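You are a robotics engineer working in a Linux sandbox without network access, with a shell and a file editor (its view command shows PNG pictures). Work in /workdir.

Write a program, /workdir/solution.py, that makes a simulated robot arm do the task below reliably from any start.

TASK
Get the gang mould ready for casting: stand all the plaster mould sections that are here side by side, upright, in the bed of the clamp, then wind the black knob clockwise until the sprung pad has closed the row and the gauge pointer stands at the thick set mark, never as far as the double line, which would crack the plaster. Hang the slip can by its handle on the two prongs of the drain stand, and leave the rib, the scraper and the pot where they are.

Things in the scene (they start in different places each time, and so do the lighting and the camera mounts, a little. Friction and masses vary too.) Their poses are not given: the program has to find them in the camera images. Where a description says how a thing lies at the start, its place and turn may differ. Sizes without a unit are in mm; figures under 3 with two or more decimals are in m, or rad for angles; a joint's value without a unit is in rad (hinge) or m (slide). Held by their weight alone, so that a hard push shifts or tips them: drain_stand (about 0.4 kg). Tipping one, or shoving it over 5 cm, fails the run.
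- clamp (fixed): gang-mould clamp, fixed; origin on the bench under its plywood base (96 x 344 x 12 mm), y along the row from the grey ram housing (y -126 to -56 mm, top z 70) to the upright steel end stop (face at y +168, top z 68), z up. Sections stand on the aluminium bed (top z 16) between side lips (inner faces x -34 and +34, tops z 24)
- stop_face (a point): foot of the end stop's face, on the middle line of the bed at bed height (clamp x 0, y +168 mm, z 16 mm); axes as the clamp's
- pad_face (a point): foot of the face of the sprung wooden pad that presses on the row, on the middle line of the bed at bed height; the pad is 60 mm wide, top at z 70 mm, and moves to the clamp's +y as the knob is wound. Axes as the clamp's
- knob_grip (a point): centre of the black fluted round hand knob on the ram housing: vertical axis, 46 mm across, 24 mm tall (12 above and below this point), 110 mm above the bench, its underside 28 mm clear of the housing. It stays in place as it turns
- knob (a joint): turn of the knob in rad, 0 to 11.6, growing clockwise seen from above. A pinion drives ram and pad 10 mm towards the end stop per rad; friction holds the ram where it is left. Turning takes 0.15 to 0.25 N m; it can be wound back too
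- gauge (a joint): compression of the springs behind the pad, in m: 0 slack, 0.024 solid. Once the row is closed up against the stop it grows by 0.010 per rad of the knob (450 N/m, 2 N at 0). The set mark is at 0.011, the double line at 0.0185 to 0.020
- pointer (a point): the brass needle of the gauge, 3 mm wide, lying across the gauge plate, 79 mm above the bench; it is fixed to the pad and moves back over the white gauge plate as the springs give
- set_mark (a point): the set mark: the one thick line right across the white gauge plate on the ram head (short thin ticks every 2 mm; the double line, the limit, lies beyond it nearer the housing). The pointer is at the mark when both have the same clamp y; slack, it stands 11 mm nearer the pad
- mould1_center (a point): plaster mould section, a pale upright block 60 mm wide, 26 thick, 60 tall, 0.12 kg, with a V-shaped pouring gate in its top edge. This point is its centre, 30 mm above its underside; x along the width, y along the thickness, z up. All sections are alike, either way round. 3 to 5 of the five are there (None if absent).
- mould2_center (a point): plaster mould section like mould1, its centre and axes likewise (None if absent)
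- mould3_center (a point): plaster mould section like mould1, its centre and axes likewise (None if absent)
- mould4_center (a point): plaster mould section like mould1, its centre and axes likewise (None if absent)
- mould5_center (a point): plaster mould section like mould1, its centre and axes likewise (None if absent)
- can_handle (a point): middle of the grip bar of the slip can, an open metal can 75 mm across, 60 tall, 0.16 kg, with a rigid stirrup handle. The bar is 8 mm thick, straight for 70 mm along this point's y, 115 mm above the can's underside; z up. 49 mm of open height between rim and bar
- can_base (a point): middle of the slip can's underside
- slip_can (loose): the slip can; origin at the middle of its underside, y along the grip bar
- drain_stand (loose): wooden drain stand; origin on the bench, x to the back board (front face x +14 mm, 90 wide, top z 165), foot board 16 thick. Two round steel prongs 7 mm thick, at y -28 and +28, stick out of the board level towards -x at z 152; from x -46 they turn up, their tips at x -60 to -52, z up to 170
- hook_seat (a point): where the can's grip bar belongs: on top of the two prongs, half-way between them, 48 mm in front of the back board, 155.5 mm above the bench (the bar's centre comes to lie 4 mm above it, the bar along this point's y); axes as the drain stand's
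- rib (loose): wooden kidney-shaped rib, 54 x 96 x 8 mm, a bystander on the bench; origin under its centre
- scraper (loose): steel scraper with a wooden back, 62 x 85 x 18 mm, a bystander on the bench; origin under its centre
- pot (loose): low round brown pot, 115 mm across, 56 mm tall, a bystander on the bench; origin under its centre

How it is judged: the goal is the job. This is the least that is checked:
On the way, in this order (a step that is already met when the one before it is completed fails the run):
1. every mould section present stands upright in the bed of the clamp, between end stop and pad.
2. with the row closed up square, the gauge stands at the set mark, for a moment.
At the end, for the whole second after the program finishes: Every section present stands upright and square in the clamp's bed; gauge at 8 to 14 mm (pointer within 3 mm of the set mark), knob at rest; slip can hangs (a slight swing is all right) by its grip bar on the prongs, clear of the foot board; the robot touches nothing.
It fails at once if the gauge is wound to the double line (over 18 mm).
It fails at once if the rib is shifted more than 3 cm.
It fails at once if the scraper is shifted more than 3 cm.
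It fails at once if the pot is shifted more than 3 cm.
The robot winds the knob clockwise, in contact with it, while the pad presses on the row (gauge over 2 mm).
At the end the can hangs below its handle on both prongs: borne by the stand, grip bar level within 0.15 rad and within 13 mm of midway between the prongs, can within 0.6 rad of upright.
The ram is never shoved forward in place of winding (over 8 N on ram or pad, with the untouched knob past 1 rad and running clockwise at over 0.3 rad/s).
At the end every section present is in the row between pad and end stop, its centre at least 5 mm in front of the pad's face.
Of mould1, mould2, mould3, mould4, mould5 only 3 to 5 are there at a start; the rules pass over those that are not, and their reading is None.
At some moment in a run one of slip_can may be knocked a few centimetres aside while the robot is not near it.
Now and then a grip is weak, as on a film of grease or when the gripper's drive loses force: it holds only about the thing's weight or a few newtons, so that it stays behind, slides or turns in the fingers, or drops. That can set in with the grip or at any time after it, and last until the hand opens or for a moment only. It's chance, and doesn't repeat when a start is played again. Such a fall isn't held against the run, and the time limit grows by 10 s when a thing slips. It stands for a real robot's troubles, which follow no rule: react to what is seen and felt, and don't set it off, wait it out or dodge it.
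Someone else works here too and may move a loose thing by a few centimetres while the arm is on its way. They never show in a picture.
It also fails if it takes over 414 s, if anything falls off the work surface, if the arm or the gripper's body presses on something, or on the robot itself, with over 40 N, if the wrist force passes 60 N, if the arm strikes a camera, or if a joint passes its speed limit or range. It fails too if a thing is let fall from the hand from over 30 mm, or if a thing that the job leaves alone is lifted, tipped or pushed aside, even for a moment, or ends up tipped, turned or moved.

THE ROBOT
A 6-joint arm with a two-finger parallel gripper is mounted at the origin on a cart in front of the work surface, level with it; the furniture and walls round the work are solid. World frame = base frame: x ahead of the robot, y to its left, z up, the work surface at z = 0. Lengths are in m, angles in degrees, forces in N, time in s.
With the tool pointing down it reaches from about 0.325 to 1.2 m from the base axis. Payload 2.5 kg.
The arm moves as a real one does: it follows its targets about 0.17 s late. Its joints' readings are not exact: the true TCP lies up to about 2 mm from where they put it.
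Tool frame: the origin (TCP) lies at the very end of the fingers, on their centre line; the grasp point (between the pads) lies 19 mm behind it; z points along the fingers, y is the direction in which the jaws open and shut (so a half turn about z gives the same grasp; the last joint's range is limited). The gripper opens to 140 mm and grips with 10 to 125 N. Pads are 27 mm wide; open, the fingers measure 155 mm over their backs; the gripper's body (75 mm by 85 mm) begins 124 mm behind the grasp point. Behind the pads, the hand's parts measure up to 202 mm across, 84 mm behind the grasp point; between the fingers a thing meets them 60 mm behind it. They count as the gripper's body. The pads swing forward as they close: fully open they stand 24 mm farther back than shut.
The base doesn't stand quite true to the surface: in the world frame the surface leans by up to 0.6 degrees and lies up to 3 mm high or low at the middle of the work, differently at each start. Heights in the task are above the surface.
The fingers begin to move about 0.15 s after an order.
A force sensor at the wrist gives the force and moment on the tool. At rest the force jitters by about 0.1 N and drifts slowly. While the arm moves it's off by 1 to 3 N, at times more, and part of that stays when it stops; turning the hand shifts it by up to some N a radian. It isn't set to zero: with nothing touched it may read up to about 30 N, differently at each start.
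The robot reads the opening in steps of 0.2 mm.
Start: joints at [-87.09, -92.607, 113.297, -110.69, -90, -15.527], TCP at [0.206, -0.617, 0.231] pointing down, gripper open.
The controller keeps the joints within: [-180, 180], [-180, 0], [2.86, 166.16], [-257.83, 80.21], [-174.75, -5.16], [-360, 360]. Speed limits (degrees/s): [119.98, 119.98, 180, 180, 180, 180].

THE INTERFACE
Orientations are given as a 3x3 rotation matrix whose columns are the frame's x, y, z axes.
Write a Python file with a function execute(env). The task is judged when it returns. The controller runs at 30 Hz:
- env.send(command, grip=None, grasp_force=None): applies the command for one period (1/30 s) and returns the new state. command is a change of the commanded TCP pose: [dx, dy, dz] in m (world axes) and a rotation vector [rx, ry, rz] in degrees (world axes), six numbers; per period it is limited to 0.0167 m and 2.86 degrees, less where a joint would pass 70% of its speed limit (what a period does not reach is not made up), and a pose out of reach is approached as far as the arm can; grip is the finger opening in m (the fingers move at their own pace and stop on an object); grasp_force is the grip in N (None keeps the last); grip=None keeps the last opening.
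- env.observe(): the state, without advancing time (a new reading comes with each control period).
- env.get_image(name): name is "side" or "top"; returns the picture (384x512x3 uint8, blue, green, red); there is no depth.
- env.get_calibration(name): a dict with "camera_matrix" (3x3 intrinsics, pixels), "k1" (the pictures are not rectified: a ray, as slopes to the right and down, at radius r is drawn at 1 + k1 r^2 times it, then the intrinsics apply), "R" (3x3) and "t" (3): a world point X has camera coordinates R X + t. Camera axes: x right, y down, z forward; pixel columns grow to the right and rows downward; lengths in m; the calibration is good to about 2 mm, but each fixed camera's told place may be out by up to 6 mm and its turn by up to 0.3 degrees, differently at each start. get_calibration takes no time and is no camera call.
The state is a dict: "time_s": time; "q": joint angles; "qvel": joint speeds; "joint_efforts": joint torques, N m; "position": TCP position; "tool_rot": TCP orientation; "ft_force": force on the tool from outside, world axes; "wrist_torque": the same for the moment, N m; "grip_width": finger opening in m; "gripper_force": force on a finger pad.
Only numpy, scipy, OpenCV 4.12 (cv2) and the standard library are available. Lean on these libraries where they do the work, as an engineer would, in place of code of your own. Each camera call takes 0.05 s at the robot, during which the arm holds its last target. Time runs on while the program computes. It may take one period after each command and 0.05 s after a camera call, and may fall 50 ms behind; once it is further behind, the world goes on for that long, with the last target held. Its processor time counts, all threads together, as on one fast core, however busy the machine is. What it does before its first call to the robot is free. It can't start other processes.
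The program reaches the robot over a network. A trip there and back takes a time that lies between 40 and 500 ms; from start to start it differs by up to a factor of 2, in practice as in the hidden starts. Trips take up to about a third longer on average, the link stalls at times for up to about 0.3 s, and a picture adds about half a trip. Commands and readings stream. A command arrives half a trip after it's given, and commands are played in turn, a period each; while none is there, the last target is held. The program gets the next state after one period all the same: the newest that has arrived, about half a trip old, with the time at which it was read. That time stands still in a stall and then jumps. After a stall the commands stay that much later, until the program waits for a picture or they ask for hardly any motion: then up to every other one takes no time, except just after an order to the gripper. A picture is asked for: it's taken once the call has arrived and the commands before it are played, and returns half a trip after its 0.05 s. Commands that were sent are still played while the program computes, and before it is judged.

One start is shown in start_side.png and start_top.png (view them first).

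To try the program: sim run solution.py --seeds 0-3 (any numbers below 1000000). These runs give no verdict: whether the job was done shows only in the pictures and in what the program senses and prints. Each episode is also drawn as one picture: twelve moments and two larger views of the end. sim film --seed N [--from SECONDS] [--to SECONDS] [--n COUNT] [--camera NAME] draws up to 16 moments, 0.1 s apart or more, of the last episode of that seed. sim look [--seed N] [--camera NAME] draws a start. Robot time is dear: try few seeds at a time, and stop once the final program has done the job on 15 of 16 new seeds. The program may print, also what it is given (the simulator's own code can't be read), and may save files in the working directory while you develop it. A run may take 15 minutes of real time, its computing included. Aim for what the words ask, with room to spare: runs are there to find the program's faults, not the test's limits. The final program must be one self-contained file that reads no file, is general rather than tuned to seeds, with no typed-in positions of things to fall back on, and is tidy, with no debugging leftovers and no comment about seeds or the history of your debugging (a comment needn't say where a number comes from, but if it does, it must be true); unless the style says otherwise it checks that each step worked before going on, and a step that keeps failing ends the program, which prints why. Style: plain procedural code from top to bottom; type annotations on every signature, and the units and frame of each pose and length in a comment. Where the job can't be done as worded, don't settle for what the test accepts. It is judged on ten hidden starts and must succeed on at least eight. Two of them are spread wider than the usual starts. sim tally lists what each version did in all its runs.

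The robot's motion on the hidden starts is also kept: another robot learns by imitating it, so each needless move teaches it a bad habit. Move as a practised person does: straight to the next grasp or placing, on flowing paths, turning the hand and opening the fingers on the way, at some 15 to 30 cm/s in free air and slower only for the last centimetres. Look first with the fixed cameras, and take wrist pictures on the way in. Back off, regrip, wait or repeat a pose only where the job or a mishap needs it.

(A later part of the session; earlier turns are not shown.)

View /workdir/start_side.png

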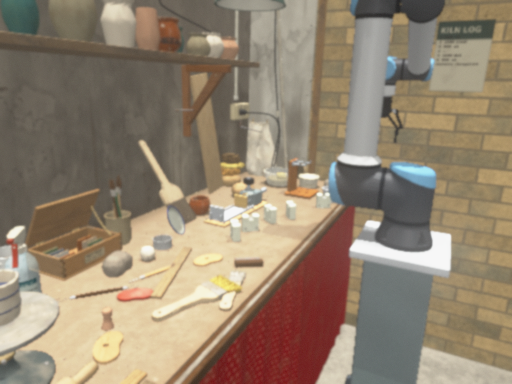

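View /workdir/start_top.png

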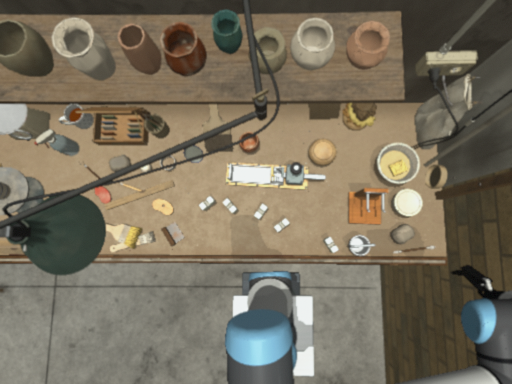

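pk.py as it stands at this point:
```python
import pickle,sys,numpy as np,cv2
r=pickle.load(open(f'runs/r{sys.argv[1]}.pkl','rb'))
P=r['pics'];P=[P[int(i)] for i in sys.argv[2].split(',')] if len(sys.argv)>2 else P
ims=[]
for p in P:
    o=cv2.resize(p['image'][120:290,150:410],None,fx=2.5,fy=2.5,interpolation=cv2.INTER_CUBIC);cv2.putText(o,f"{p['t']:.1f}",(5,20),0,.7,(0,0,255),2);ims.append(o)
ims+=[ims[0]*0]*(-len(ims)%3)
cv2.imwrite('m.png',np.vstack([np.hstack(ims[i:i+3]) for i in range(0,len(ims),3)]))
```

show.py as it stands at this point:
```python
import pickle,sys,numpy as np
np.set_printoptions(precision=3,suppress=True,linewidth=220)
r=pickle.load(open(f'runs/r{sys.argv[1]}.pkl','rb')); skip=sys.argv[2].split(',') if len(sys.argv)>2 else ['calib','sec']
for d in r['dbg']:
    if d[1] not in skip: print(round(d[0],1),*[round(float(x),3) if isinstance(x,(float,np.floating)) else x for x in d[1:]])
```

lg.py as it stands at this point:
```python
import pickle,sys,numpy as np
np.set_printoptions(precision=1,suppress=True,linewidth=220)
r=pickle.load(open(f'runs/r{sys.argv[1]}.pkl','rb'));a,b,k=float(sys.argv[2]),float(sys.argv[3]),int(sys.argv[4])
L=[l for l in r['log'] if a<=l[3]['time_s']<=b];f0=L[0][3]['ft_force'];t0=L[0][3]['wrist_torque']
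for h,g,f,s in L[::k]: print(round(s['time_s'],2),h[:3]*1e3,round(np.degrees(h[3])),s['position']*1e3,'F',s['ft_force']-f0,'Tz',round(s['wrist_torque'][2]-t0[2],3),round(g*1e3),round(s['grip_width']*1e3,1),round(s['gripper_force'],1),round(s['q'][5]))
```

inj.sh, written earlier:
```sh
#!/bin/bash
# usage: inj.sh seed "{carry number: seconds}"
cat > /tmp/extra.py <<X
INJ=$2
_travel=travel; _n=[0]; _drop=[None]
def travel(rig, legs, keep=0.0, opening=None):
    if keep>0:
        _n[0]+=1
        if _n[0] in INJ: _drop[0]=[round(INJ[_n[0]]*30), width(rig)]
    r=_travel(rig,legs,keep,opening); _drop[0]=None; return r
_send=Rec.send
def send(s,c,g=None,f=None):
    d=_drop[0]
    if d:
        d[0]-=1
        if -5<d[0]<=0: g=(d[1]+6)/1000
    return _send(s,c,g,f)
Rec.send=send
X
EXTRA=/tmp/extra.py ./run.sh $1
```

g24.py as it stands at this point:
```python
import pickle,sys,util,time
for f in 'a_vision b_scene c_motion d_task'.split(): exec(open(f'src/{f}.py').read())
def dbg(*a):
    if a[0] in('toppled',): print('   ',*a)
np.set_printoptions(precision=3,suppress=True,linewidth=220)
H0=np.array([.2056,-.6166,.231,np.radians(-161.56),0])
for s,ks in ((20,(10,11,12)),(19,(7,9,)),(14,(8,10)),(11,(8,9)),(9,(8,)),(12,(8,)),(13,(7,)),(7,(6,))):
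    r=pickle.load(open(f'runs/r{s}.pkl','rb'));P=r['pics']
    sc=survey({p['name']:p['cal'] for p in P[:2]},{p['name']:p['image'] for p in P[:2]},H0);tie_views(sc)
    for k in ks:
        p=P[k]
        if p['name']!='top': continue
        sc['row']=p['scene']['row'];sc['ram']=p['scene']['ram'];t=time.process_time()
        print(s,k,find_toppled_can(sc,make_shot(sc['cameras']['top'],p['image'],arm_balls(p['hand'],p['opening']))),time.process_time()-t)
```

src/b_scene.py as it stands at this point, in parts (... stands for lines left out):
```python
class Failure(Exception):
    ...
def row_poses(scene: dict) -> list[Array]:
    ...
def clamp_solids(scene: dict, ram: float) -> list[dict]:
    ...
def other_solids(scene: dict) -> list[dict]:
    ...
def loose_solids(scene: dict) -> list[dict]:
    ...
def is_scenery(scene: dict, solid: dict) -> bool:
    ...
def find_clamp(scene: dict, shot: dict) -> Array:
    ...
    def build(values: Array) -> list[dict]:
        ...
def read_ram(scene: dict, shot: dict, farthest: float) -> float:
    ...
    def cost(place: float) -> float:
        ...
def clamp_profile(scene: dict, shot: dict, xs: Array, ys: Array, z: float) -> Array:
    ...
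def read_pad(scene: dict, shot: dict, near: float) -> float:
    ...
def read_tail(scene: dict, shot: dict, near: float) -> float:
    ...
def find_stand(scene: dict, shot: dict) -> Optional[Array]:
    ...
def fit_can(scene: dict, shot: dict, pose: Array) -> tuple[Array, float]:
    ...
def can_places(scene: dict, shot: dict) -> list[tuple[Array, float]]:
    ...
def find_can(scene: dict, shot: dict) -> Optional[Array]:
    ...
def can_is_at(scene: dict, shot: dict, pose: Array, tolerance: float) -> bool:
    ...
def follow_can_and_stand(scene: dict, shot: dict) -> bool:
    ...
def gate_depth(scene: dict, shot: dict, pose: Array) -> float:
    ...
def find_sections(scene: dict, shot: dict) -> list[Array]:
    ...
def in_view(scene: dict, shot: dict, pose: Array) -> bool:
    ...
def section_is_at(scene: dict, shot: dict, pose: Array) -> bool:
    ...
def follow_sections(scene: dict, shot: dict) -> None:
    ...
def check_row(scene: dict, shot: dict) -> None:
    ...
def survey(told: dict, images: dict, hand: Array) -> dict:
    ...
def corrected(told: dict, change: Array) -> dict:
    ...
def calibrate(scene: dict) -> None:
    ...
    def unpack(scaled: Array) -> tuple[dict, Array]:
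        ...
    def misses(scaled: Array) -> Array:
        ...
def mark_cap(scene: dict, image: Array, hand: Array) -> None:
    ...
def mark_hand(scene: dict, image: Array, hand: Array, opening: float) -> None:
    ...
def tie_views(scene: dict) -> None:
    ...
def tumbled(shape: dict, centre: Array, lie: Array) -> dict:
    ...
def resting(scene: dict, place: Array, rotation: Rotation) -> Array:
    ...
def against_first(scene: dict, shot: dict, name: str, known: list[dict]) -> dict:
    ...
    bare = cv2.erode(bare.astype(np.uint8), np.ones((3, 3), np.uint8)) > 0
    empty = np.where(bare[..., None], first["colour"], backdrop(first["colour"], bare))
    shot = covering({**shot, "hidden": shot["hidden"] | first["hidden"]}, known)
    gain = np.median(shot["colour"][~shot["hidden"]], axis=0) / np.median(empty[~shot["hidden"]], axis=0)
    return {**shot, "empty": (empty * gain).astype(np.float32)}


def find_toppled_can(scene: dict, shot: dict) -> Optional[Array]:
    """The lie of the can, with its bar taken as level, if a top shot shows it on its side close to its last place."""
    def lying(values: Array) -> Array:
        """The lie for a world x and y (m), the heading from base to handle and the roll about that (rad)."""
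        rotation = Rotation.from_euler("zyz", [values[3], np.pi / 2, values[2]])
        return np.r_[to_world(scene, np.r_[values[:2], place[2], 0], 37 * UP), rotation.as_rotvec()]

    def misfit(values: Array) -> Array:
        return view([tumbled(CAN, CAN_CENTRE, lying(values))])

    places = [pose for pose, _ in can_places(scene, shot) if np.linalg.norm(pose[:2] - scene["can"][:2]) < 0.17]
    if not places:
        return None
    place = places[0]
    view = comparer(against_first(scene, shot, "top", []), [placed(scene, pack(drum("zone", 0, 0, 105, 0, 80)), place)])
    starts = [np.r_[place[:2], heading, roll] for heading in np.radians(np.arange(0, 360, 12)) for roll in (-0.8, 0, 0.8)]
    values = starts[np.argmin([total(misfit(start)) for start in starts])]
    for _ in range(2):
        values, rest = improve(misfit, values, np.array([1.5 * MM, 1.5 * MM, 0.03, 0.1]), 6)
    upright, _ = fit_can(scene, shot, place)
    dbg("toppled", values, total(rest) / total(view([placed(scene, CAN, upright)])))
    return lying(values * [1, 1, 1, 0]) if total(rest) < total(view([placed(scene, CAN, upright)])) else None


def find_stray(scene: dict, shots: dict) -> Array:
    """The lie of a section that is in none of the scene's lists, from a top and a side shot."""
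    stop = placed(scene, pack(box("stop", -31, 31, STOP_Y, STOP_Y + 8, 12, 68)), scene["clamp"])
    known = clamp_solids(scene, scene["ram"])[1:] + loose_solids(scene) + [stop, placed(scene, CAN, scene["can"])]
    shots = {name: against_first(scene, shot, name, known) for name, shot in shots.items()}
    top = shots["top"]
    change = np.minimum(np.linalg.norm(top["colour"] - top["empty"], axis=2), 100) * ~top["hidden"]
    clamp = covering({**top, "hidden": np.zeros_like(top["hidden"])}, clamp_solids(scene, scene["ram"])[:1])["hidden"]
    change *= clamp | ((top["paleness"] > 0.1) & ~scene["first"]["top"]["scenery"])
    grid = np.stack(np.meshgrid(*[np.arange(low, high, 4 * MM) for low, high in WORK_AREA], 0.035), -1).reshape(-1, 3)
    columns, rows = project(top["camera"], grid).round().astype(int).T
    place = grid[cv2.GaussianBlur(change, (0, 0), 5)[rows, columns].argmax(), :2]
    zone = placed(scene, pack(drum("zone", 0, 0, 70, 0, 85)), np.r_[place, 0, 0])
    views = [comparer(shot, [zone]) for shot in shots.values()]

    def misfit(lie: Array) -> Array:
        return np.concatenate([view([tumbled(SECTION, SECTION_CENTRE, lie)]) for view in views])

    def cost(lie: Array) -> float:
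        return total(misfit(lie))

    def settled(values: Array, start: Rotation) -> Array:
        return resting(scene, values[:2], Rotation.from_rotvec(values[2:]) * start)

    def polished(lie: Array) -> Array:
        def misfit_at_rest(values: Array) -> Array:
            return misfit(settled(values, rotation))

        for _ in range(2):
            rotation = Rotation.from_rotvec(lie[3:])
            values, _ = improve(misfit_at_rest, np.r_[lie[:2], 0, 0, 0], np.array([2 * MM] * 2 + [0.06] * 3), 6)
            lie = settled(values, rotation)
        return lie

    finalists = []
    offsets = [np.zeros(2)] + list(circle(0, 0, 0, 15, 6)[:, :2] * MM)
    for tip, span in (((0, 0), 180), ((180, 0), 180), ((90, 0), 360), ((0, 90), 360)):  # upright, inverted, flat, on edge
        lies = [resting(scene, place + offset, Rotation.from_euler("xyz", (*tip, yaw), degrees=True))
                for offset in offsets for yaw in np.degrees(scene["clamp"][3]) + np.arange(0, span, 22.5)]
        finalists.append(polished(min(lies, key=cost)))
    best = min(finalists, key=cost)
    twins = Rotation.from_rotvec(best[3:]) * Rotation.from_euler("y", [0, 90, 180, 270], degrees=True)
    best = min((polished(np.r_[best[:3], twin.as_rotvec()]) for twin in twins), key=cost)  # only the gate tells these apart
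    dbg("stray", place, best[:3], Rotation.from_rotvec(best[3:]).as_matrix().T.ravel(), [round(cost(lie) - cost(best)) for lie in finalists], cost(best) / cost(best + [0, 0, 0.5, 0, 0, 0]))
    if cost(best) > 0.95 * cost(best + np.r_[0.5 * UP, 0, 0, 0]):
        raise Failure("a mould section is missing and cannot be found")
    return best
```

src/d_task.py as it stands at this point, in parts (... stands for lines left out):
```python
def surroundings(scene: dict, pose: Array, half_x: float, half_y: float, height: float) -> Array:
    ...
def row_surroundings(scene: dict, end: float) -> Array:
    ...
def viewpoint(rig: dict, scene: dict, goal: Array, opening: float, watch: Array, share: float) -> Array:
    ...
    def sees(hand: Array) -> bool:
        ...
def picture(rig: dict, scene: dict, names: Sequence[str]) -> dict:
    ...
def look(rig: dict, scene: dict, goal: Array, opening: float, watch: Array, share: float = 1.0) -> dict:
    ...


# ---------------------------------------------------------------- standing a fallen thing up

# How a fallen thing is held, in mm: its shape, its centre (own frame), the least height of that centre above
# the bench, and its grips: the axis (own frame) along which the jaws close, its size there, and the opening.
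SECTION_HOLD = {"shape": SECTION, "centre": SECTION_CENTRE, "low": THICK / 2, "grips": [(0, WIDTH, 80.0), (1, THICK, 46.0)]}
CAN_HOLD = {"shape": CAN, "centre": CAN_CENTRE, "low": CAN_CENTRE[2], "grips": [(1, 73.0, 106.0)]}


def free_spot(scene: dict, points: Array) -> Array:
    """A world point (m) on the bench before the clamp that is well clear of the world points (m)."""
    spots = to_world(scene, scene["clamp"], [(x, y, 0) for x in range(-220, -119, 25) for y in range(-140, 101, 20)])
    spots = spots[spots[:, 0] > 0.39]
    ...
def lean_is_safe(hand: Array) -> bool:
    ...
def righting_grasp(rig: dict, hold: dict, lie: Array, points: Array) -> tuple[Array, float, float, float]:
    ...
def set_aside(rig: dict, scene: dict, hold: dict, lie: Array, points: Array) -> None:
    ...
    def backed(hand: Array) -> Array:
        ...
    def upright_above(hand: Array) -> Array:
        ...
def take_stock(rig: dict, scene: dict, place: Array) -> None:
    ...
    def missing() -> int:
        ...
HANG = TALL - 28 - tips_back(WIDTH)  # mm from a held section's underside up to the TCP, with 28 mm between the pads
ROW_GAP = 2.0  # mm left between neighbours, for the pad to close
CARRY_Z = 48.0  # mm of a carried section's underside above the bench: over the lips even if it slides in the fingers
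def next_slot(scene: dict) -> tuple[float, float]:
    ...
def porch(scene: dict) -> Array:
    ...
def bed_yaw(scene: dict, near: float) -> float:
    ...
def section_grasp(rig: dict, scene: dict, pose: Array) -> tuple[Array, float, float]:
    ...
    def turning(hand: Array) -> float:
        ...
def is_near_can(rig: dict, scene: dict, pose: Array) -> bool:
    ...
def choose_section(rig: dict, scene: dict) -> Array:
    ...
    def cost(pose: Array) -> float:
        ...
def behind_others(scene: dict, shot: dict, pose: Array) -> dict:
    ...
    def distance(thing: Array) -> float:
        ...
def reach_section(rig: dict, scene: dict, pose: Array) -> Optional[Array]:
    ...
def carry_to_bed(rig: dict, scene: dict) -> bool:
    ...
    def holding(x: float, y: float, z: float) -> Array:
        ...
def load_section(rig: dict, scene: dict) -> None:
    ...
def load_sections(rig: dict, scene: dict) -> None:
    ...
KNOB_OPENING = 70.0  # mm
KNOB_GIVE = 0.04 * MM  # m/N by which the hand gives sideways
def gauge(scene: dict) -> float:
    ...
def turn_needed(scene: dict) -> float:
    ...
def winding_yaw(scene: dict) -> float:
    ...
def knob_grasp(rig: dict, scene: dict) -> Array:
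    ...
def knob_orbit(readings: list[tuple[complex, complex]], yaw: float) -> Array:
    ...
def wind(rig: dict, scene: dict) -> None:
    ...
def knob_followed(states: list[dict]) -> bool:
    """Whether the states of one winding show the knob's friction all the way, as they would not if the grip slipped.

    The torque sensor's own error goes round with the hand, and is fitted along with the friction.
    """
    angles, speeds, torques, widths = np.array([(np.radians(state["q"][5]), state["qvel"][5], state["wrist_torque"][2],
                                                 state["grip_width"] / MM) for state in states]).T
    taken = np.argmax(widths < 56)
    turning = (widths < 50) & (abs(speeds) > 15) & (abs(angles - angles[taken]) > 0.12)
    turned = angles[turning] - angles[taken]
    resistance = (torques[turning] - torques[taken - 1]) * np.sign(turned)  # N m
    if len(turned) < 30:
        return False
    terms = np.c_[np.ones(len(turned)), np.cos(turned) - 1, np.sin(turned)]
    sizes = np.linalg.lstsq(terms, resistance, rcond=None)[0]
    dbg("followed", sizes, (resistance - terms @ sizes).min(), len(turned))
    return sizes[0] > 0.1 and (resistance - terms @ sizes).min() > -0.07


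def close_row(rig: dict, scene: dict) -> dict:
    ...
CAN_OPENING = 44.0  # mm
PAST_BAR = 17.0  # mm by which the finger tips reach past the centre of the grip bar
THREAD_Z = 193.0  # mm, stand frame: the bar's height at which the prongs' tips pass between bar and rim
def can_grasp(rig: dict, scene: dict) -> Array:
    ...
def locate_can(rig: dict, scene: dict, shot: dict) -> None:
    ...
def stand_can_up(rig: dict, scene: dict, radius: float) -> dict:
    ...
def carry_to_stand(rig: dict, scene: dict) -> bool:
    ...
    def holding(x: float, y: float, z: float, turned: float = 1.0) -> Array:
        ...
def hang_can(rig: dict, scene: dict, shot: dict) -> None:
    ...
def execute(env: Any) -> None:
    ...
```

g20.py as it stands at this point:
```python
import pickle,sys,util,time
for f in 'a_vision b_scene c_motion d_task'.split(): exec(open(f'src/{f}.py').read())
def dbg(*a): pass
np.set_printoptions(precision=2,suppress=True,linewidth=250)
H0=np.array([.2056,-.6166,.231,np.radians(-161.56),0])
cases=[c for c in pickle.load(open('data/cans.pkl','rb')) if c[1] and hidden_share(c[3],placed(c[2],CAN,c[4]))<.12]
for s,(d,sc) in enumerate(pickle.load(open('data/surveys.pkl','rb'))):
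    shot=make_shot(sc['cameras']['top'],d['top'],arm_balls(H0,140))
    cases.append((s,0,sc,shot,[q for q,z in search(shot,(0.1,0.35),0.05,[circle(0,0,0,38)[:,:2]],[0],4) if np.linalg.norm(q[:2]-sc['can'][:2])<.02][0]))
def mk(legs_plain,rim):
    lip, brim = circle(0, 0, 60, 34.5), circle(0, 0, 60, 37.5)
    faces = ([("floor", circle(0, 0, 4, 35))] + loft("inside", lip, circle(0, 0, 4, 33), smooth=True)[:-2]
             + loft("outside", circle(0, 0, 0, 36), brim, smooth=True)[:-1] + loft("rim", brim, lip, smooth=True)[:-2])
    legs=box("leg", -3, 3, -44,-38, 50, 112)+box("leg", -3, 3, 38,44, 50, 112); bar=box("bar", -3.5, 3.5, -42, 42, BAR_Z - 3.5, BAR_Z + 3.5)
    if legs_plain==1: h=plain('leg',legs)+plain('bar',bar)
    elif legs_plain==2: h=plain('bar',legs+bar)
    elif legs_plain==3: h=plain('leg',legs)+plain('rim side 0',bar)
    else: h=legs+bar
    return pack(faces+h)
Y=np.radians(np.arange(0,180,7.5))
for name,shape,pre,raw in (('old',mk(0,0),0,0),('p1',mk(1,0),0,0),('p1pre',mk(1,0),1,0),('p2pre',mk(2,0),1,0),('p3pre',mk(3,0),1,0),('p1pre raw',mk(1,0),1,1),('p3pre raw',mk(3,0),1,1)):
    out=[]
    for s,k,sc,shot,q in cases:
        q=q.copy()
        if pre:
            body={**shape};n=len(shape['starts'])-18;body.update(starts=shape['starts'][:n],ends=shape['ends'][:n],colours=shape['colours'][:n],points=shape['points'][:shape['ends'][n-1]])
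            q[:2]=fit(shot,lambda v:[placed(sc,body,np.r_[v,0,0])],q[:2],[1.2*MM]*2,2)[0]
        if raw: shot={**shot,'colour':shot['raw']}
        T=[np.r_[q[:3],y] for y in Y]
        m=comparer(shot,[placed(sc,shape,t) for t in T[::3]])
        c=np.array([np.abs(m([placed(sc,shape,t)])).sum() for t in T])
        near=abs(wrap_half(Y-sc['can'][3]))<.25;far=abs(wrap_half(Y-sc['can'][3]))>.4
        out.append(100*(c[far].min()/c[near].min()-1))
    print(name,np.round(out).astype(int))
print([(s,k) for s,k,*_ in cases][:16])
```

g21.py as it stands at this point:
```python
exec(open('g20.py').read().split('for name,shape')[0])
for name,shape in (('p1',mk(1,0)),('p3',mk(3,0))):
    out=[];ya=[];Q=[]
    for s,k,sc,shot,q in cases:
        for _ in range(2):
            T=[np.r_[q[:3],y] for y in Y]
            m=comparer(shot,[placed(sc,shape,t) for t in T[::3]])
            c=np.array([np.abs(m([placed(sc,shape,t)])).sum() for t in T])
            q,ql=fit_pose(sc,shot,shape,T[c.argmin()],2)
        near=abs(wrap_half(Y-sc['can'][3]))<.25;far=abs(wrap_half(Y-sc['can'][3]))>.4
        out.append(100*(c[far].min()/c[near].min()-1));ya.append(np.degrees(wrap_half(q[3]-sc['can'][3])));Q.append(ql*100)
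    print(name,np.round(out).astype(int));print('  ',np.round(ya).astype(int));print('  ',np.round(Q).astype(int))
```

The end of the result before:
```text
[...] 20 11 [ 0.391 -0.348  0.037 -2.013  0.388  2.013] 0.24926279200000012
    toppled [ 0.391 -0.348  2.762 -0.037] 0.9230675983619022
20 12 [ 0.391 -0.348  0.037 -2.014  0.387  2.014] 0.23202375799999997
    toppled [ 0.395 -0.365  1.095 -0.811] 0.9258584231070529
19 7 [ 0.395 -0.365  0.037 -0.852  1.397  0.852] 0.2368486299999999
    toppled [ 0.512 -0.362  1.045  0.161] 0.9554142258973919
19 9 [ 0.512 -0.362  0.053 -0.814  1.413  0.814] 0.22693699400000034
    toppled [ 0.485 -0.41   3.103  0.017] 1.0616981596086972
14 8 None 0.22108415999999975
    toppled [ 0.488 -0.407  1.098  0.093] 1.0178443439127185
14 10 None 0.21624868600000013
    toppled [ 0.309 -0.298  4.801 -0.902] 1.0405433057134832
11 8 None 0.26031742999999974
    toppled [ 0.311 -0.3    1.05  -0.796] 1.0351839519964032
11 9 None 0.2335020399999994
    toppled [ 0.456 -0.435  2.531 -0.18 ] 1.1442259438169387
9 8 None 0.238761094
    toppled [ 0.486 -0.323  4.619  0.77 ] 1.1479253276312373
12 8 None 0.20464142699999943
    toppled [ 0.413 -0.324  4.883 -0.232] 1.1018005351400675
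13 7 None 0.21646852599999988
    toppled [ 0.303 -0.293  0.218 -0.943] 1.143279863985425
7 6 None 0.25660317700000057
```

```bash
cd /workdir && export OMP_NUM_THREADS=1 OPENBLAS_NUM_THREADS=1; python3 - <<'E'
def sub(p,a,b):
    s=open(p).read(); assert s.count(a)==1,(p,a,s.count(a)); open(p,'w').write(s.replace(a,b))
def between(p,a,b,new):
    s=open(p).read(); i=s.index(a); j=s.index(b,i); open(p,'w').write(s[:i]+new+s[j:])
A,B,C,D=[f'src/{f}.py' for f in 'a_vision b_scene c_motion d_task'.split()]
between(B,'def find_toppled_can','def find_stray','''def find_toppled_can(scene: dict, shot: dict) -> Optional[Array]:
    """The lie of the can, with its bar taken as level, if its outline in a top shot is that of one on its side."""
    def lying(values: Array) -> Array:
        """The lie for a world x and y (m), the heading from base to handle and the roll about that (rad)."""
        rotation = Rotation.from_euler("zyz", [values[3], np.pi / 2, values[2]])
        return np.r_[to_world(scene, np.r_[values[:2], place[2], 0], 37 * UP), rotation.as_rotvec()]

    def outline_misfit(solid: dict) -> Array:
        return 60 * (1 - render(shot["camera"], [solid], area)[..., 0] - metal)[free]

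    def misfit(values: Array) -> Array:
        return outline_misfit(tumbled(CAN, CAN_CENTRE, lying(values)))

    places = [pose for pose, _ in can_places(scene, shot) if np.linalg.norm(pose[:2] - scene["can"][:2]) < 0.17]
    if not places:
        return None
    place = places[0]
    area = window(shot["camera"], [placed(scene, pack(drum("zone", 0, 0, 105, 0, 80)), place)], 0)
    metal = np.clip((shot["paleness"][area] - 0.03) / 0.2, 0, 1)
    free = ~(covering(shot, clamp_solids(scene, scene["ram"]))["hidden"] | scene["first"]["top"]["scenery"])[area]
    starts = [np.r_[place[:2], heading, roll] for heading in np.radians(np.arange(0, 360, 12)) for roll in (-0.8, 0, 0.8)]
    values = starts[np.argmin([np.abs(misfit(start)).sum() for start in starts])]
    for _ in range(2):
        values, rest = improve(misfit, values, np.array([1.5 * MM, 1.5 * MM, 0.03, 0.1]), 6)
    upright = outline_misfit(placed(scene, CAN, fit_can(scene, shot, place)[0]))
    dbg("toppled", values, (rest ** 2).sum() / (upright ** 2).sum())
    return lying(values * [1, 1, 1, 0]) if total(rest) < total(upright) else None


''')
E
python3 g24.py; python3 pk.py 19 0,7,9
```

```text
    toppled [ 0.39  -0.347  2.734  0.026] 0.35614344
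20 10 [ 0.39  -0.347  0.037 -1.997  0.413  1.997] 0.17823135499999987
    toppled [ 0.39  -0.347  2.75   0.002] 0.29703757
20 11 [ 0.39  -0.347  0.037 -2.006  0.398  2.006] 0.1590122409999999
    toppled [ 0.39  -0.348  2.737 -0.018] 0.28706005
20 12 [ 0.39  -0.348  0.037 -1.999  0.41   1.999] 0.162921423
    toppled [ 0.394 -0.372  3.784  0.227] 0.9275346
19 7 [ 0.394 -0.372  0.037  1.852  0.617 -1.852] 0.16374548599999983
    toppled [ 0.511 -0.362  4.024 -0.148] 0.88578075
19 9 [ 0.511 -0.362  0.053  1.695  0.801 -1.695] 0.16129076499999995
    toppled [ 0.487 -0.409  4.791  0.886] 1.5148507
14 8 None 0.1483462229999999
    toppled [ 0.487 -0.409  4.768 -0.792] 0.94526434
14 10 [ 0.487 -0.409  0.037  1.168  1.235 -1.168] 0.14309988099999993
    toppled [ 0.313 -0.298  3.635 -1.03 ] 1.273249
11 8 None 0.16537396700000073
    toppled [ 0.313 -0.297  3.702 -1.069] 1.2431961
11 9 None 0.18643558299999974
    toppled [ 0.454 -0.433  5.348  0.961] 0.765829
9 8 [ 0.454 -0.433  0.037  0.73   1.445 -0.73 ] 0.18364510100000064
    toppled [ 0.487 -0.327  1.637  1.113] 1.336795
12 8 None 0.16700311899999942
    toppled [ 0.415 -0.322  4.542 -0.898] 3.4810095
13 7 None 0.1440864409999998
    toppled [ 0.299 -0.289  3.938 -0.761] 0.8143812
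7 6 [ 0.299 -0.289  0.037  1.753  0.737 -1.753] 0.1666811680000002
```

```bash
cd /workdir && export OMP_NUM_THREADS=1 OPENBLAS_NUM_THREADS=1; sed -i 's|dbg("toppled", values, (rest \*\* 2).sum() / (upright \*\* 2).sum())|dbg("toppled", values, (rest ** 2).sum() / 3600, (upright ** 2).sum() / 3600, area, metal, upright, rest, free)|' src/b_scene.py; cat > g25.py <<'E'
ims=[]
s=open('g24.py').read().replace("print('   ',*a)","print('   ',*a[:4]); M,U,R,F=a[5:]; u=M*0;u[F]=U/60;r=M*0;r[F]=R/60; ims.append(cv2.resize(np.vstack([M*F,u/2+.5,r/2+.5]),(170,510),interpolation=0))")
exec(s)
cv2.imwrite('m.png',np.hstack(ims)*255)
E
python3 g25.py | grep toppled
```

View /workdir/m.png

```text
    toppled [ 0.39  -0.347  2.734  0.026] 68.12453 191.28395
    toppled [ 0.39  -0.347  2.75   0.002] 57.342133 193.04672
    toppled [ 0.39  -0.348  2.737 -0.018] 54.37135 189.4076
    toppled [ 0.394 -0.372  3.784  0.227] 69.185974 74.591255
    toppled [ 0.511 -0.362  4.024 -0.148] 34.608223 39.07087
    toppled [ 0.487 -0.409  4.791  0.886] 71.845634 47.427536
    toppled [ 0.487 -0.409  4.768 -0.792] 83.14245 87.956825
    toppled [ 0.313 -0.298  3.635 -1.03 ] 40.251823 31.613472
    toppled [ 0.313 -0.297  3.702 -1.069] 46.669582 37.54
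    toppled [ 0.454 -0.433  5.348  0.961] 60.181423 78.58337
    toppled [ 0.487 -0.327  1.637  1.113] 55.63703 41.619717
    toppled [ 0.415 -0.322  4.542 -0.898] 85.72857 24.627502
    toppled [ 0.299 -0.289  3.938 -0.761] 37.408237 45.93456
[ WARN:0@8.072] global loadsave.cpp:1063 imwrite_ Unsupported depth image for selected encoder is fallbacked to CV_8U.
```

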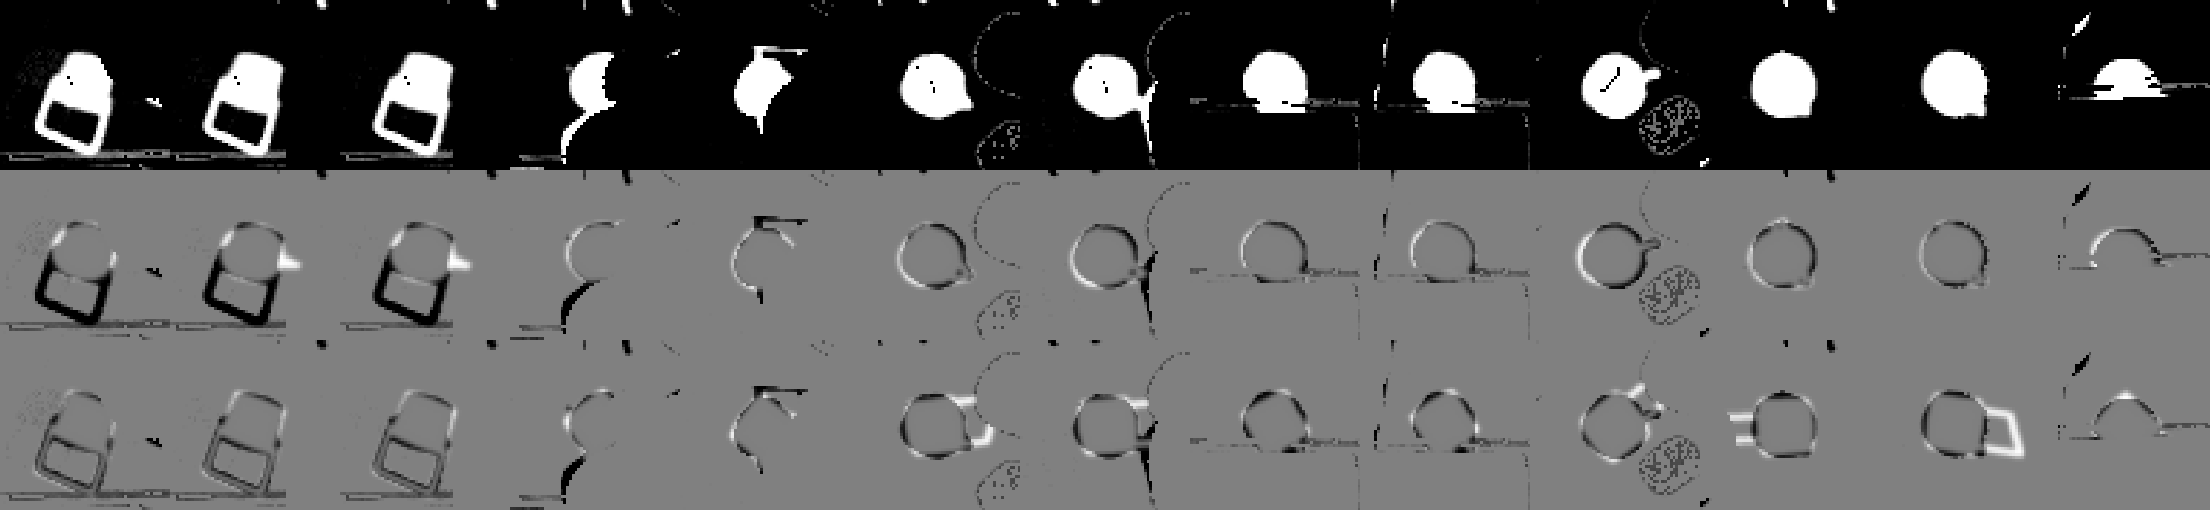

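```bash
cd /workdir && export OMP_NUM_THREADS=1 OPENBLAS_NUM_THREADS=1; python3 - <<'E'
def between(p,a,b,new):
    s=open(p).read(); i=s.index(a); j=s.index(b,i); open(p,'w').write(s[:i]+new+s[j:])
between('src/b_scene.py','    dbg("toppled"','\n\ndef find_stray','''    gain = (upright @ upright - rest @ rest) / 60 ** 2  # pixels that are better explained
    dbg("toppled", values, gain)
    return lying(values * [1, 1, 1, 0]) if gain > 45 else None
''')
E
F="calib,sec,tie,hand,cap,check,stand,knob,wound,clamp,row,grasp,carry"; ./inj.sh 20 "{4:1.15}"; python3 show.py 20 $F;  ./inj.sh 18 "{4:0.9}"; python3 show.py 18 $F
```

```text
seed 20: ran (57.28 s, 2.27 s of it while the program computed)
  peaks (forces smoothed over 0.04 s; joint_speed as a share of its limit): {'wrist_N': 9.64, 'joint_speed': 0.51}; upsets: ['mould1 was moved 26 mm at 4.1 s']
  printed:
    The knob may have slipped; the gauge reads 11.0 mm.
    The can slipped from the fingers or does not hang.
    Done: 3 sections are clamped and the can hangs on the stand.
seed 20 drawn, picture: /workdir/pics/film_61_20.png
0 ram 6.24 7.25 4.955
0 can [ 0.377 -0.277  0.     2.491] 0.896 0.865 1.0
6.7 canpale 0.0
28.6 canpale 1.0
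28.6 canat [-1.271 -1.204 -0.001] 0.921
41.7 pad -0.294 17.071 4.209
41.7 followed [ 0.171 -0.192 -0.006] -0.143 252
41.7 canpale 1.0
41.7 canat [ 0.206  2.216 -0.008] 0.924
46.0 brake 46.017 [ 1.632 -0.918  0.363] 0.916
47.4 canpale 0.049
49.0 toppled [ 0.393 -0.373  5.037 -0.872] -47.641
49.0 can [ 0.394 -0.37   0.     2.76 ] 0.854 0.876 1.0
49.0 canmove [-114.004    0.374   -0.044  164.681]
55.2 canpale 0.949
55.2 canat [ 1.174  0.937 -0.002] 0.895
seed 18: ran (63.1 s, 2.43 s of it while the program computed)
  peaks (forces smoothed over 0.04 s; joint_speed as a share of its limit): {'wrist_N': 20.86, 'joint_speed': 0.55}; upsets: ['mould1 was moved 35 mm at 5.0 s', 'slip_can knocked at 17.9 s']
  printed:
    The knob may have slipped; the gauge reads 9.9 mm.
    The can slipped from the fingers or does not hang.
    Done: 3 sections are clamped and the can hangs on the stand.
seed 18 drawn, picture: /workdir/pics/film_62_18.png
0 ram 13.1 14.051 14.55
0 can [ 0.403 -0.392  0.     0.96 ] 0.892 0.874 0.99
23.9 can [ 0.461 -0.395  0.     0.988] 0.992 0.883 0.986
23.9 canmove [58.484  4.528  0.     1.584]
32.3 can [ 0.461 -0.395  0.     1.   ] 0.992 0.882 0.986
32.3 canmove [ 0.171 -0.077  0.     0.662]
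46.2 pad 1.001 9.91 6.402
46.2 followed [ 0.14  -0.085  0.265] -0.165 252
46.2 canpale 1.0
46.2 canat [1.332 0.659 0.002] 0.942
50.4 brake 50.433 [ 0.827 -0.374  0.44 ] 0.0
52.7 toppled [ 0.465 -0.397  4.405  0.133] -15.22
52.7 can [ 0.463 -0.396  0.     0.916] 0.973 0.684 1.0
52.7 canmove [ 10.378 -11.255   0.     35.735]
60.5 canpale 0.977
60.5 canat [3.92  0.355 0.004] 0.883
```

```bash
cd /workdir && export OMP_NUM_THREADS=1 OPENBLAS_NUM_THREADS=1; python3 - <<'E'
def sub(p,a,b):
    s=open(p).read(); assert s.count(a)==1,(p,a,s.count(a)); open(p,'w').write(s.replace(a,b))
sub('src/d_task.py','''    taken = np.argmax(widths < 56)
    turning = (widths < 50) & (abs(speeds) > 15) & (abs(angles - angles[taken]) > 0.12)
''','''    taken = np.argmax(widths < 56)
    released = np.maximum.accumulate(widths > np.minimum.accumulate(widths) + 3)
    turning = ~released & (speeds > 15) & (angles > angles[taken] + 0.12)
''')
sub('src/d_task.py','''(torques[turning] - torques[taken - 1]) * np.sign(turned)  # N m''','''torques[turning] - torques[taken - 1]  # N m''')
E
F="calib,sec,tie,hand,cap,check,stand,knob,wound,clamp,row,grasp,carry"; ./inj.sh 20 "{4:1.22}"; python3 show.py 20 $F
```

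```text
seed 20: ran (77.11 s, 3.62 s of it while the program computed)
  peaks (forces smoothed over 0.04 s; joint_speed as a share of its limit): {'wrist_N': 9.9, 'joint_speed': 0.51}; upsets: ['mould1 was moved 26 mm at 4.1 s']
  printed:
    The can slipped from the fingers or does not hang.
    The can slipped from the fingers or does not hang.
    The can slipped from the fingers or does not hang.
    The can slipped from the fingers or does not hang.
    The can slipped from the fingers or does not hang.
    Stopped: the slip can does not stay on the prongs.
seed 20 drawn, picture: /workdir/pics/film_63_20.png
0 ram 6.24 7.25 4.955
0 can [ 0.377 -0.277  0.     2.491] 0.896 0.865 1.0
6.7 canpale 0.0
28.6 canpale 1.0
28.6 canat [-1.173 -1.031 -0.001] 0.921
41.8 pad -0.312 17.033 4.172
41.8 followed [ 0.154 -0.211  0.006] -0.039 218
41.8 canpale 1.0
41.8 canat [ 0.269  2.43  -0.008] 0.934
46.2 brake 46.242 [ 0.254 -0.187  0.317] 3.206
47.5 canpale 0.058
49.2 toppled [ 0.395 -0.351  2.786  0.6  ] 128.464
49.2 aside [ 0.395 -0.351  0.02  -5.068 -0.   ] 73.0 0.0 [ 0.417  0.138  0.023 -5.963  0.   ]
54.2 brake 54.183 [ 1.96   0.58  -0.079] 63.891
54.3 asided False 40.533
57.3 toppled [ 0.336 -0.324  2.92  -0.027] 26.092
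57.3 can [ 0.336 -0.325  0.     1.849] 0.883 0.747 0.969
57.3 canmove [-58.935  26.019   0.     36.184]
62.0 toppled [ 0.336 -0.324  2.92  -0.018] 29.929
62.0 can [ 0.331 -0.324  0.     1.951] 0.862 0.658 0.963
62.0 canmove [-5.438  0.582  0.     5.812]
66.3 toppled [ 0.338 -0.325  2.9   -0.06 ] 30.253
66.3 can [ 0.33  -0.324  0.     1.964] 0.859 0.632 0.96
66.3 canmove [ 0.018 -0.097  0.     0.742]
70.6 toppled [ 0.335 -0.324  2.932  0.   ] 23.53
70.6 can [ 0.332 -0.324  0.     1.953] 0.86 0.632 0.963
70.6 canmove [ 1.836 -0.886  0.     0.098]
74.8 toppled [ 0.337 -0.325  2.887 -0.066] 31.001
```

```bash
cd /workdir && python3 lg.py 20 51.6 55 3 | cut -c1-150; python3 pk.py 20 10,11,12; sim film --seed 20 --from 50.5 --to 56 --n 12 --camera top
```

View /workdir/m.png

```text
51.62 [ 395.3 -350.9  132.6] -290 [ 401.  -360.9  187.6] F [0. 0. 0.] Tz 0.0 106 106.0 0.0 145
51.72 [ 395.3 -350.9  120.6] -290 [ 397.7 -355.1  181.8] F [-1.3 -0.4 -0.2] Tz 0.002 106 106.0 0.0 142
51.81 [ 395.3 -350.9  108.6] -290 [ 396.2 -352.5  173. ] F [-0.5  0.4  0.4] Tz -0.009 106 106.0 0.0 140
51.92 [ 395.3 -350.9   96.6] -290 [ 395.6 -351.4  159.8] F [-0.1 -1.5 -0.5] Tz -0.018 106 106.0 0.0 140
52.02 [ 395.3 -350.9   85.4] -290 [ 395.4 -351.2  149.1] F [-0.1 -0.4 -0. ] Tz -0.016 106 106.0 0.0 140
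52.12 [ 395.3 -350.9   76.6] -290 [ 395.4 -351.1  137.1] F [-0.4 -0.9  0.5] Tz -0.01 106 106.0 0.0 140
52.23 [ 395.3 -350.9   70.1] -290 [ 395.4 -351.   124.1] F [-0.2 -1.1  0.3] Tz -0.023 106 106.0 0.0 140
52.33 [ 395.3 -350.9   64.1] -290 [ 395.4 -351.   111.1] F [-0.8 -1.4 -0.4] Tz -0.025 106 106.0 0.0 140
52.43 [ 395.3 -350.9   58.1] -290 [ 395.3 -351.    99.2] F [ 0.1 -0.8 -0.4] Tz -0.013 106 106.0 0.0 140
52.52 [ 395.3 -350.9   52.1] -290 [ 395.3 -351.    90. ] F [-0.8 -0.3 -0.2] Tz -0.014 106 106.0 0.0 140
52.62 [ 395.3 -350.9   46.1] -290 [ 395.3 -350.9   79.9] F [-0.3 -0.8 -0.3] Tz -0.016 106 106.0 0.0 140
52.67 [ 395.3 -350.9   40.1] -290 [ 395.3 -350.8   76. ] F [-0.6 -1.   0.1] Tz -0.019 106 106.0 0.0 140
52.79 [ 395.3 -350.9   34.1] -290 [ 395.3 -350.9   68.2] F [-0.3 -0.8 -0.4] Tz -0.017 106 106.0 0.0 140
52.92 [ 395.3 -350.9   28.1] -290 [ 395.3 -350.9   60.4] F [-0.3 -0.4  0.3] Tz -0.016 106 106.0 0.0 140
53.03 [ 395.3 -350.9   22.9] -290 [ 395.3 -350.9   53.4] F [ 0.1 -1.  -0.4] Tz -0.018 106 106.0 0.0 140
53.12 [ 395.3 -350.9   20.2] -290 [ 395.3 -350.9   47.9] F [ 0.3 -0.9 -0.3] Tz -0.01 106 106.0 0.0 140
53.22 [ 395.3 -350.9   19.7] -290 [ 395.3 -350.9   42.4] F [-0.5 -0.5 -0.5] Tz -0.025 106 106.0 0.0 140
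53.32 [ 395.3 -350.9   19.7] -290 [ 395.3 -350.9   36.4] F [ 0.2 -1.  -0.3] Tz -0.005 0 106.0 0.0 140
53.42 [ 395.3 -350.9   19.7] -290 [ 395.3 -350.9   30.5] F [-0.  -0.4 -0.9] Tz -0.011 0 106.0 0.0 140
53.52 [ 395.3 -350.9   19.7] -290 [ 395.2 -350.9   24.9] F [-0.1 -0.7 -1.2] Tz -0.017 0 106.0 0.0 140
53.62 [ 395.3 -350.9   19.7] -290 [ 395.2 -350.8   21.6] F [-0.1 -0.6 -0.5] Tz -0.015 0 106.0 0.0 140
53.72 [ 395.3 -350.9   19.7] -290 [ 395.2 -350.8   20.3] F [-0.1 -0.7 -0.4] Tz -0.016 0 106.0 0.0 140
53.83 [ 395.3 -350.9   19.7] -290 [ 395.3 -350.8   19.8] F [ 0.  -0.6 -0.7] Tz -0.019 0 85.9 0.0 140
53.93 [ 395.3 -350.9   19.7] -290 [ 395.4 -351.1   19.9] F [-0.5 -0.5  2.9] Tz -0.017 0 68.7 11.3 140
53.99 [ 395.3 -350.9   19.7] -290 [ 395.4 -351.    19.9] F [-0.4 -0.4  3.3] Tz -0.004 0 68.7 11.3 140
54.12 [ 395.3 -350.9   21.2] -290 [ 395.4 -351.    19.8] F [ 0.5 -0.9 -0.4] Tz -0.022 0 67.3 4.5 140
54.23 [ 395.3 -350.9   27. ] -290 [ 395.3 -350.9   19.7] F [ 0.3 -0.5 -0.3] Tz -0.002 0 61.4 4.9 140
54.3 [ 395.3 -350.9   30.2] -290 [ 395.3 -350.9   19.7] F [ 0.  -0.7 -0.3] Tz -0.026 0 37.3 0.0 140
54.36 [ 395.3 -350.9   30.2] -290 [ 395.3 -350.9   19.7] F [-0.1 -0.6 -0.4] Tz -0.028 0 13.7 0.0 140
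54.52 [ 395.3 -350.9   30.2] -290 [ 395.2 -350.8   20.4] F [ 0.3 -0.6 -0.8] Tz -0.018 110 0.0 0.0 140
54.62 [ 395.3 -350.9   30.2] -290 [ 395.2 -350.7   23. ] F [-0.1 -0.9 -1.1] Tz -0.016 110 0.0 0.0 140
54.73 [ 395.3 -350.9   30.2] -290 [ 395.3 -350.9   27.4] F [ 0.2 -0.9  0.2] Tz -0.013 110 0.0 0.0 140
54.79 [ 395.3 -350.9   30.2] -290 [ 395.3 -351.    28.9] F [-0.1 -0.5 -0.1] Tz -0.013 110 0.0 0.0 140
54.93 [ 395.3 -350.9   32. ] -290 [ 395.3 -350.9   30. ] F [-0.1 -0.7 -0.3] Tz -0.019 110 0.0 0.0 140
picture: /workdir/pics/part_1_20.png
```

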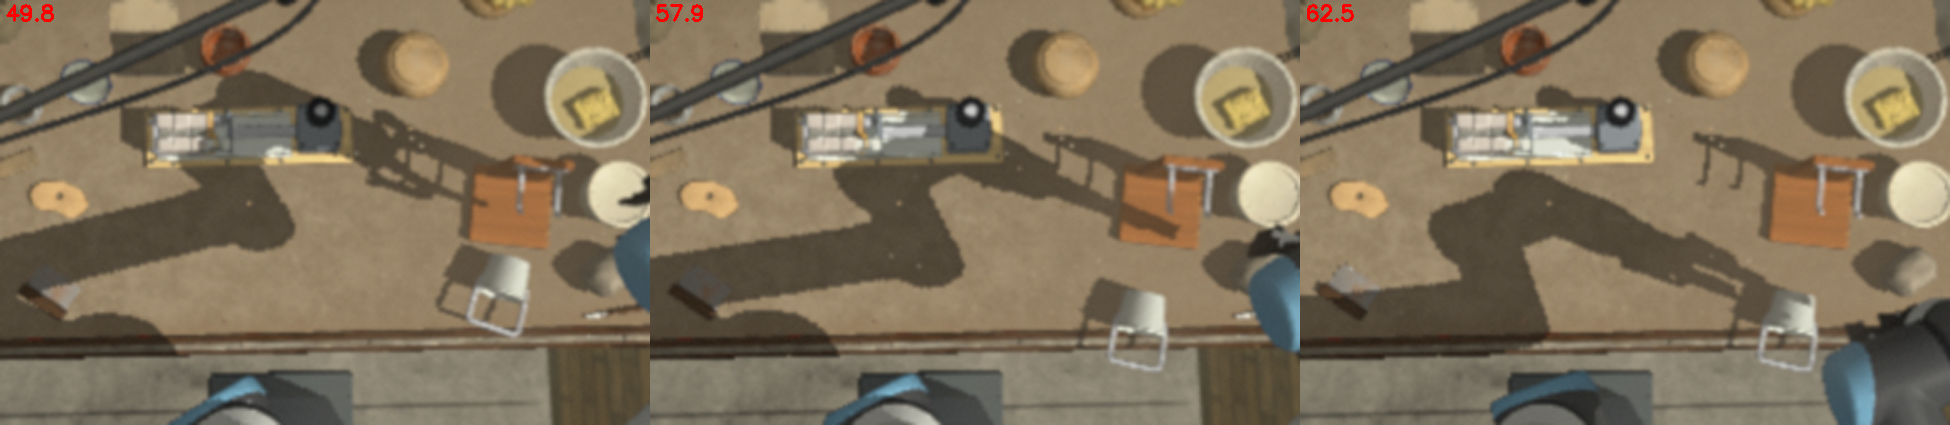

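```bash
cd /workdir && export OMP_NUM_THREADS=1 OPENBLAS_NUM_THREADS=1; python3 - <<'E'
def sub(p,a,b):
    s=open(p).read(); assert s.count(a)==1,(p,a,s.count(a)); open(p,'w').write(s.replace(a,b))
A,B,C,D=[f'src/{f}.py' for f in 'a_vision b_scene c_motion d_task'.split()]
sub(A,'''[("floor", circle(0, 0, 4, 35))] + loft("inside", lip, circle(0, 0, 4, 33), smooth=True)[:-2]
             + loft("outside", circle(0, 0, 0, 36), brim''','''[("floor", circle(0, 0, 3, 29))] + loft("inside", lip, circle(0, 0, 3, 27), smooth=True)[:-2]
             + loft("outside", circle(0, 0, 0, 29), brim''')
sub(B,'''[values[3], np.pi / 2, values[2]])
        return np.r_[to_world(scene, np.r_[values[:2], place[2], 0], 37 * UP)''','''[values[3], np.radians(82), values[2]])  # the can tapers by 8 degrees
        return np.r_[to_world(scene, np.r_[values[:2], place[2], 0], 33 * UP)''')
sub(D,'(1, 73.0, 106.0)','(1, 68.0, 106.0)')
E
sed -i 's/((20,(10,11,12)),(19,(7,9,)),/((20,(10,11,12,13)),(18,(8,9,10,11)),(15,(9,10)),/' g24.py; python3 g24.py | grep toppled; python3 - <<'E'
s=open('g21.py').read().replace("(('p1',mk(1,0)),('p3',mk(3,0)))","(('p1',mk(1,0)),('new',CAN))");exec(s)
E
```

```text
    toppled [ 0.394 -0.359  2.803 -0.032] 140.37602
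    toppled [ 0.337 -0.335  2.878 -0.076] 60.19213
    toppled [ 0.336 -0.335  2.865 -0.077] 43.14242
    toppled [ 0.336 -0.335  2.888 -0.055] 40.132763
    toppled [ 0.467 -0.381  3.999 -0.173] 15.012578
    toppled [ 0.465 -0.39   4.591  0.132] -47.543663
    toppled [ 0.547 -0.303  2.734 -1.515] 22.525564
p1 [25 23 12 19 16  9 19  0 32  8 30 24 25 27 16 10 26 23 24 32 28 29 15 25 19 39 24 21 23 24 30 25 27  8 11 30  9]
   [ -3  -1  -8 -10   0   0   0  19   0  -1  -2   1   1   0   0   0   0   0   0   0   0   0   0   0   0   0   0   0   0   0   0   0   0   0   0   0   0]
   [83 87 80 91 90 87 82 74 93 90 91 87 87 90 89 71 91 91 87 90 92 89 89 89 84 92 87 81 89 87 89 87 92 87 81 91 81]
new [42 32 18 22 42 24 28  2 27  3 29 35 33 44 35 13 30 20 45 49 34 32 39 26 19 37 35 39 30 34 49 24 27 11 47 43 18]
   [-1 -1 -7 -9  0  0  1  4  0  8 -1  0  0 -1 -2  0  0 -1  2  0  0  1 -1  6  0  0 -1  1  1 -1 -2  1  0  3  1  1  8]
   [90 89 77 93 90 88 84 81 92 89 89 89 89 92 91 67 91 90 92 93 92 90 89 90 80 92 89 85 90 88 94 86 92 85 90 92 81]
Traceback (most recent call last):
  File "/workdir/g24.py", line 11, in <module>
    p=P[k]
      ~^^^
IndexError: list index out of range
```

```bash
cd /workdir && export OMP_NUM_THREADS=1 OPENBLAS_NUM_THREADS=1; sed -i 's/(18,(8,9,10,11)),(15,(9,10)),//' g24.py; python3 g24.py | grep toppled; sed -i 's/if gain > 45/if gain > 28/' src/b_scene.py; F="calib,sec,tie,hand,cap,check,stand,knob,wound,clamp,row,grasp,carry"; ./inj.sh 20 "{4:1.22}"; python3 show.py 20 $F
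```

```text
    toppled [ 0.394 -0.359  2.803 -0.032] 140.37602
    toppled [ 0.337 -0.335  2.878 -0.076] 60.19213
    toppled [ 0.336 -0.335  2.865 -0.077] 43.14242
    toppled [ 0.336 -0.335  2.888 -0.055] 40.132763
    toppled [ 0.486 -0.407  4.795  0.856] -57.902683
    toppled [ 0.485 -0.406  4.821 -0.904] -32.26033
    toppled [ 0.316 -0.303  2.837  0.947] -29.216848
    toppled [ 0.315 -0.303  2.757 -1.195] -17.12616
    toppled [ 0.452 -0.431  5.385  0.921] -27.259079
    toppled [ 0.487 -0.33   1.642  1.177] -18.782244
    toppled [ 0.415 -0.318  4.536 -0.92 ] -79.75985
    toppled [ 0.303 -0.288  3.956 -0.881] 1.6189106
seed 20: ran (88.91 s, 2.97 s of it while the program computed)
  peaks (forces smoothed over 0.04 s; joint_speed as a share of its limit): {'wrist_N': 27.4, 'joint_speed': 0.56}; upsets: ['mould1 was moved 26 mm at 4.1 s']
  printed:
    The can slipped from the fingers or does not hang.
    The can slipped from the fingers or does not hang.
    Done: 3 sections are clamped and the can hangs on the stand.
seed 20 drawn, picture: /workdir/pics/film_64_20.png
0 ram 6.24 7.25 4.955
0 can [ 0.377 -0.277  0.     2.535] 0.896 0.852 1.0
6.7 canpale 0.0
28.7 can [ 0.378 -0.272  0.     2.524] 0.813 0.938 1.0
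28.7 canpale 1.0
28.7 canat [-0.496 -1.478  0.002] 0.935
41.9 pad -0.273 17.019 4.262
41.9 followed [ 0.145 -0.209  0.005] -0.045 217
41.9 canpale 1.0
41.9 canat [ 1.151  0.923 -0.001] 0.915
46.2 brake 46.233 [ 0.305 -0.222 -0.245] 3.206
47.5 canpale 0.075
49.2 toppled [ 0.382 -0.35   2.669 -0.957] 123.981
49.2 aside [ 0.381 -0.349  0.016 -5.185  0.07 ] 68.0 -0.14 [ 0.417  0.137  0.023 -5.963 -0.07 ]
58.8 asided True 69.387
61.7 toppled [0.417 0.137 1.849 0.916] 109.69
61.7 aside [ 0.42   0.126  0.019 -2.863  0.716] 68.0 -1.431 [ 0.413  0.15   0.018 -2.82  -0.716]
70.0 asided True 71.677
73.2 toppled [ 0.411  0.139  0.247 -0.924] -58.505
73.2 can [0.416 0.138 0.    0.913] 1.048 0.685 1.0
73.2 canmove [ -9.02   25.212   0.    212.821]
77.0 brake 77.008 [-0.888 -0.623 -0.494] 0.458
78.4 toppled [ 0.413  0.147  5.056 -1.216] -32.242
78.4 can [0.412 0.138 0.    0.899] 1.053 0.562 1.0
78.4 canmove [ -5.047  13.475   0.    188.524]
86.7 canpale 0.967
86.7 canat [ 1.343 -3.012  0.011] 0.88
```

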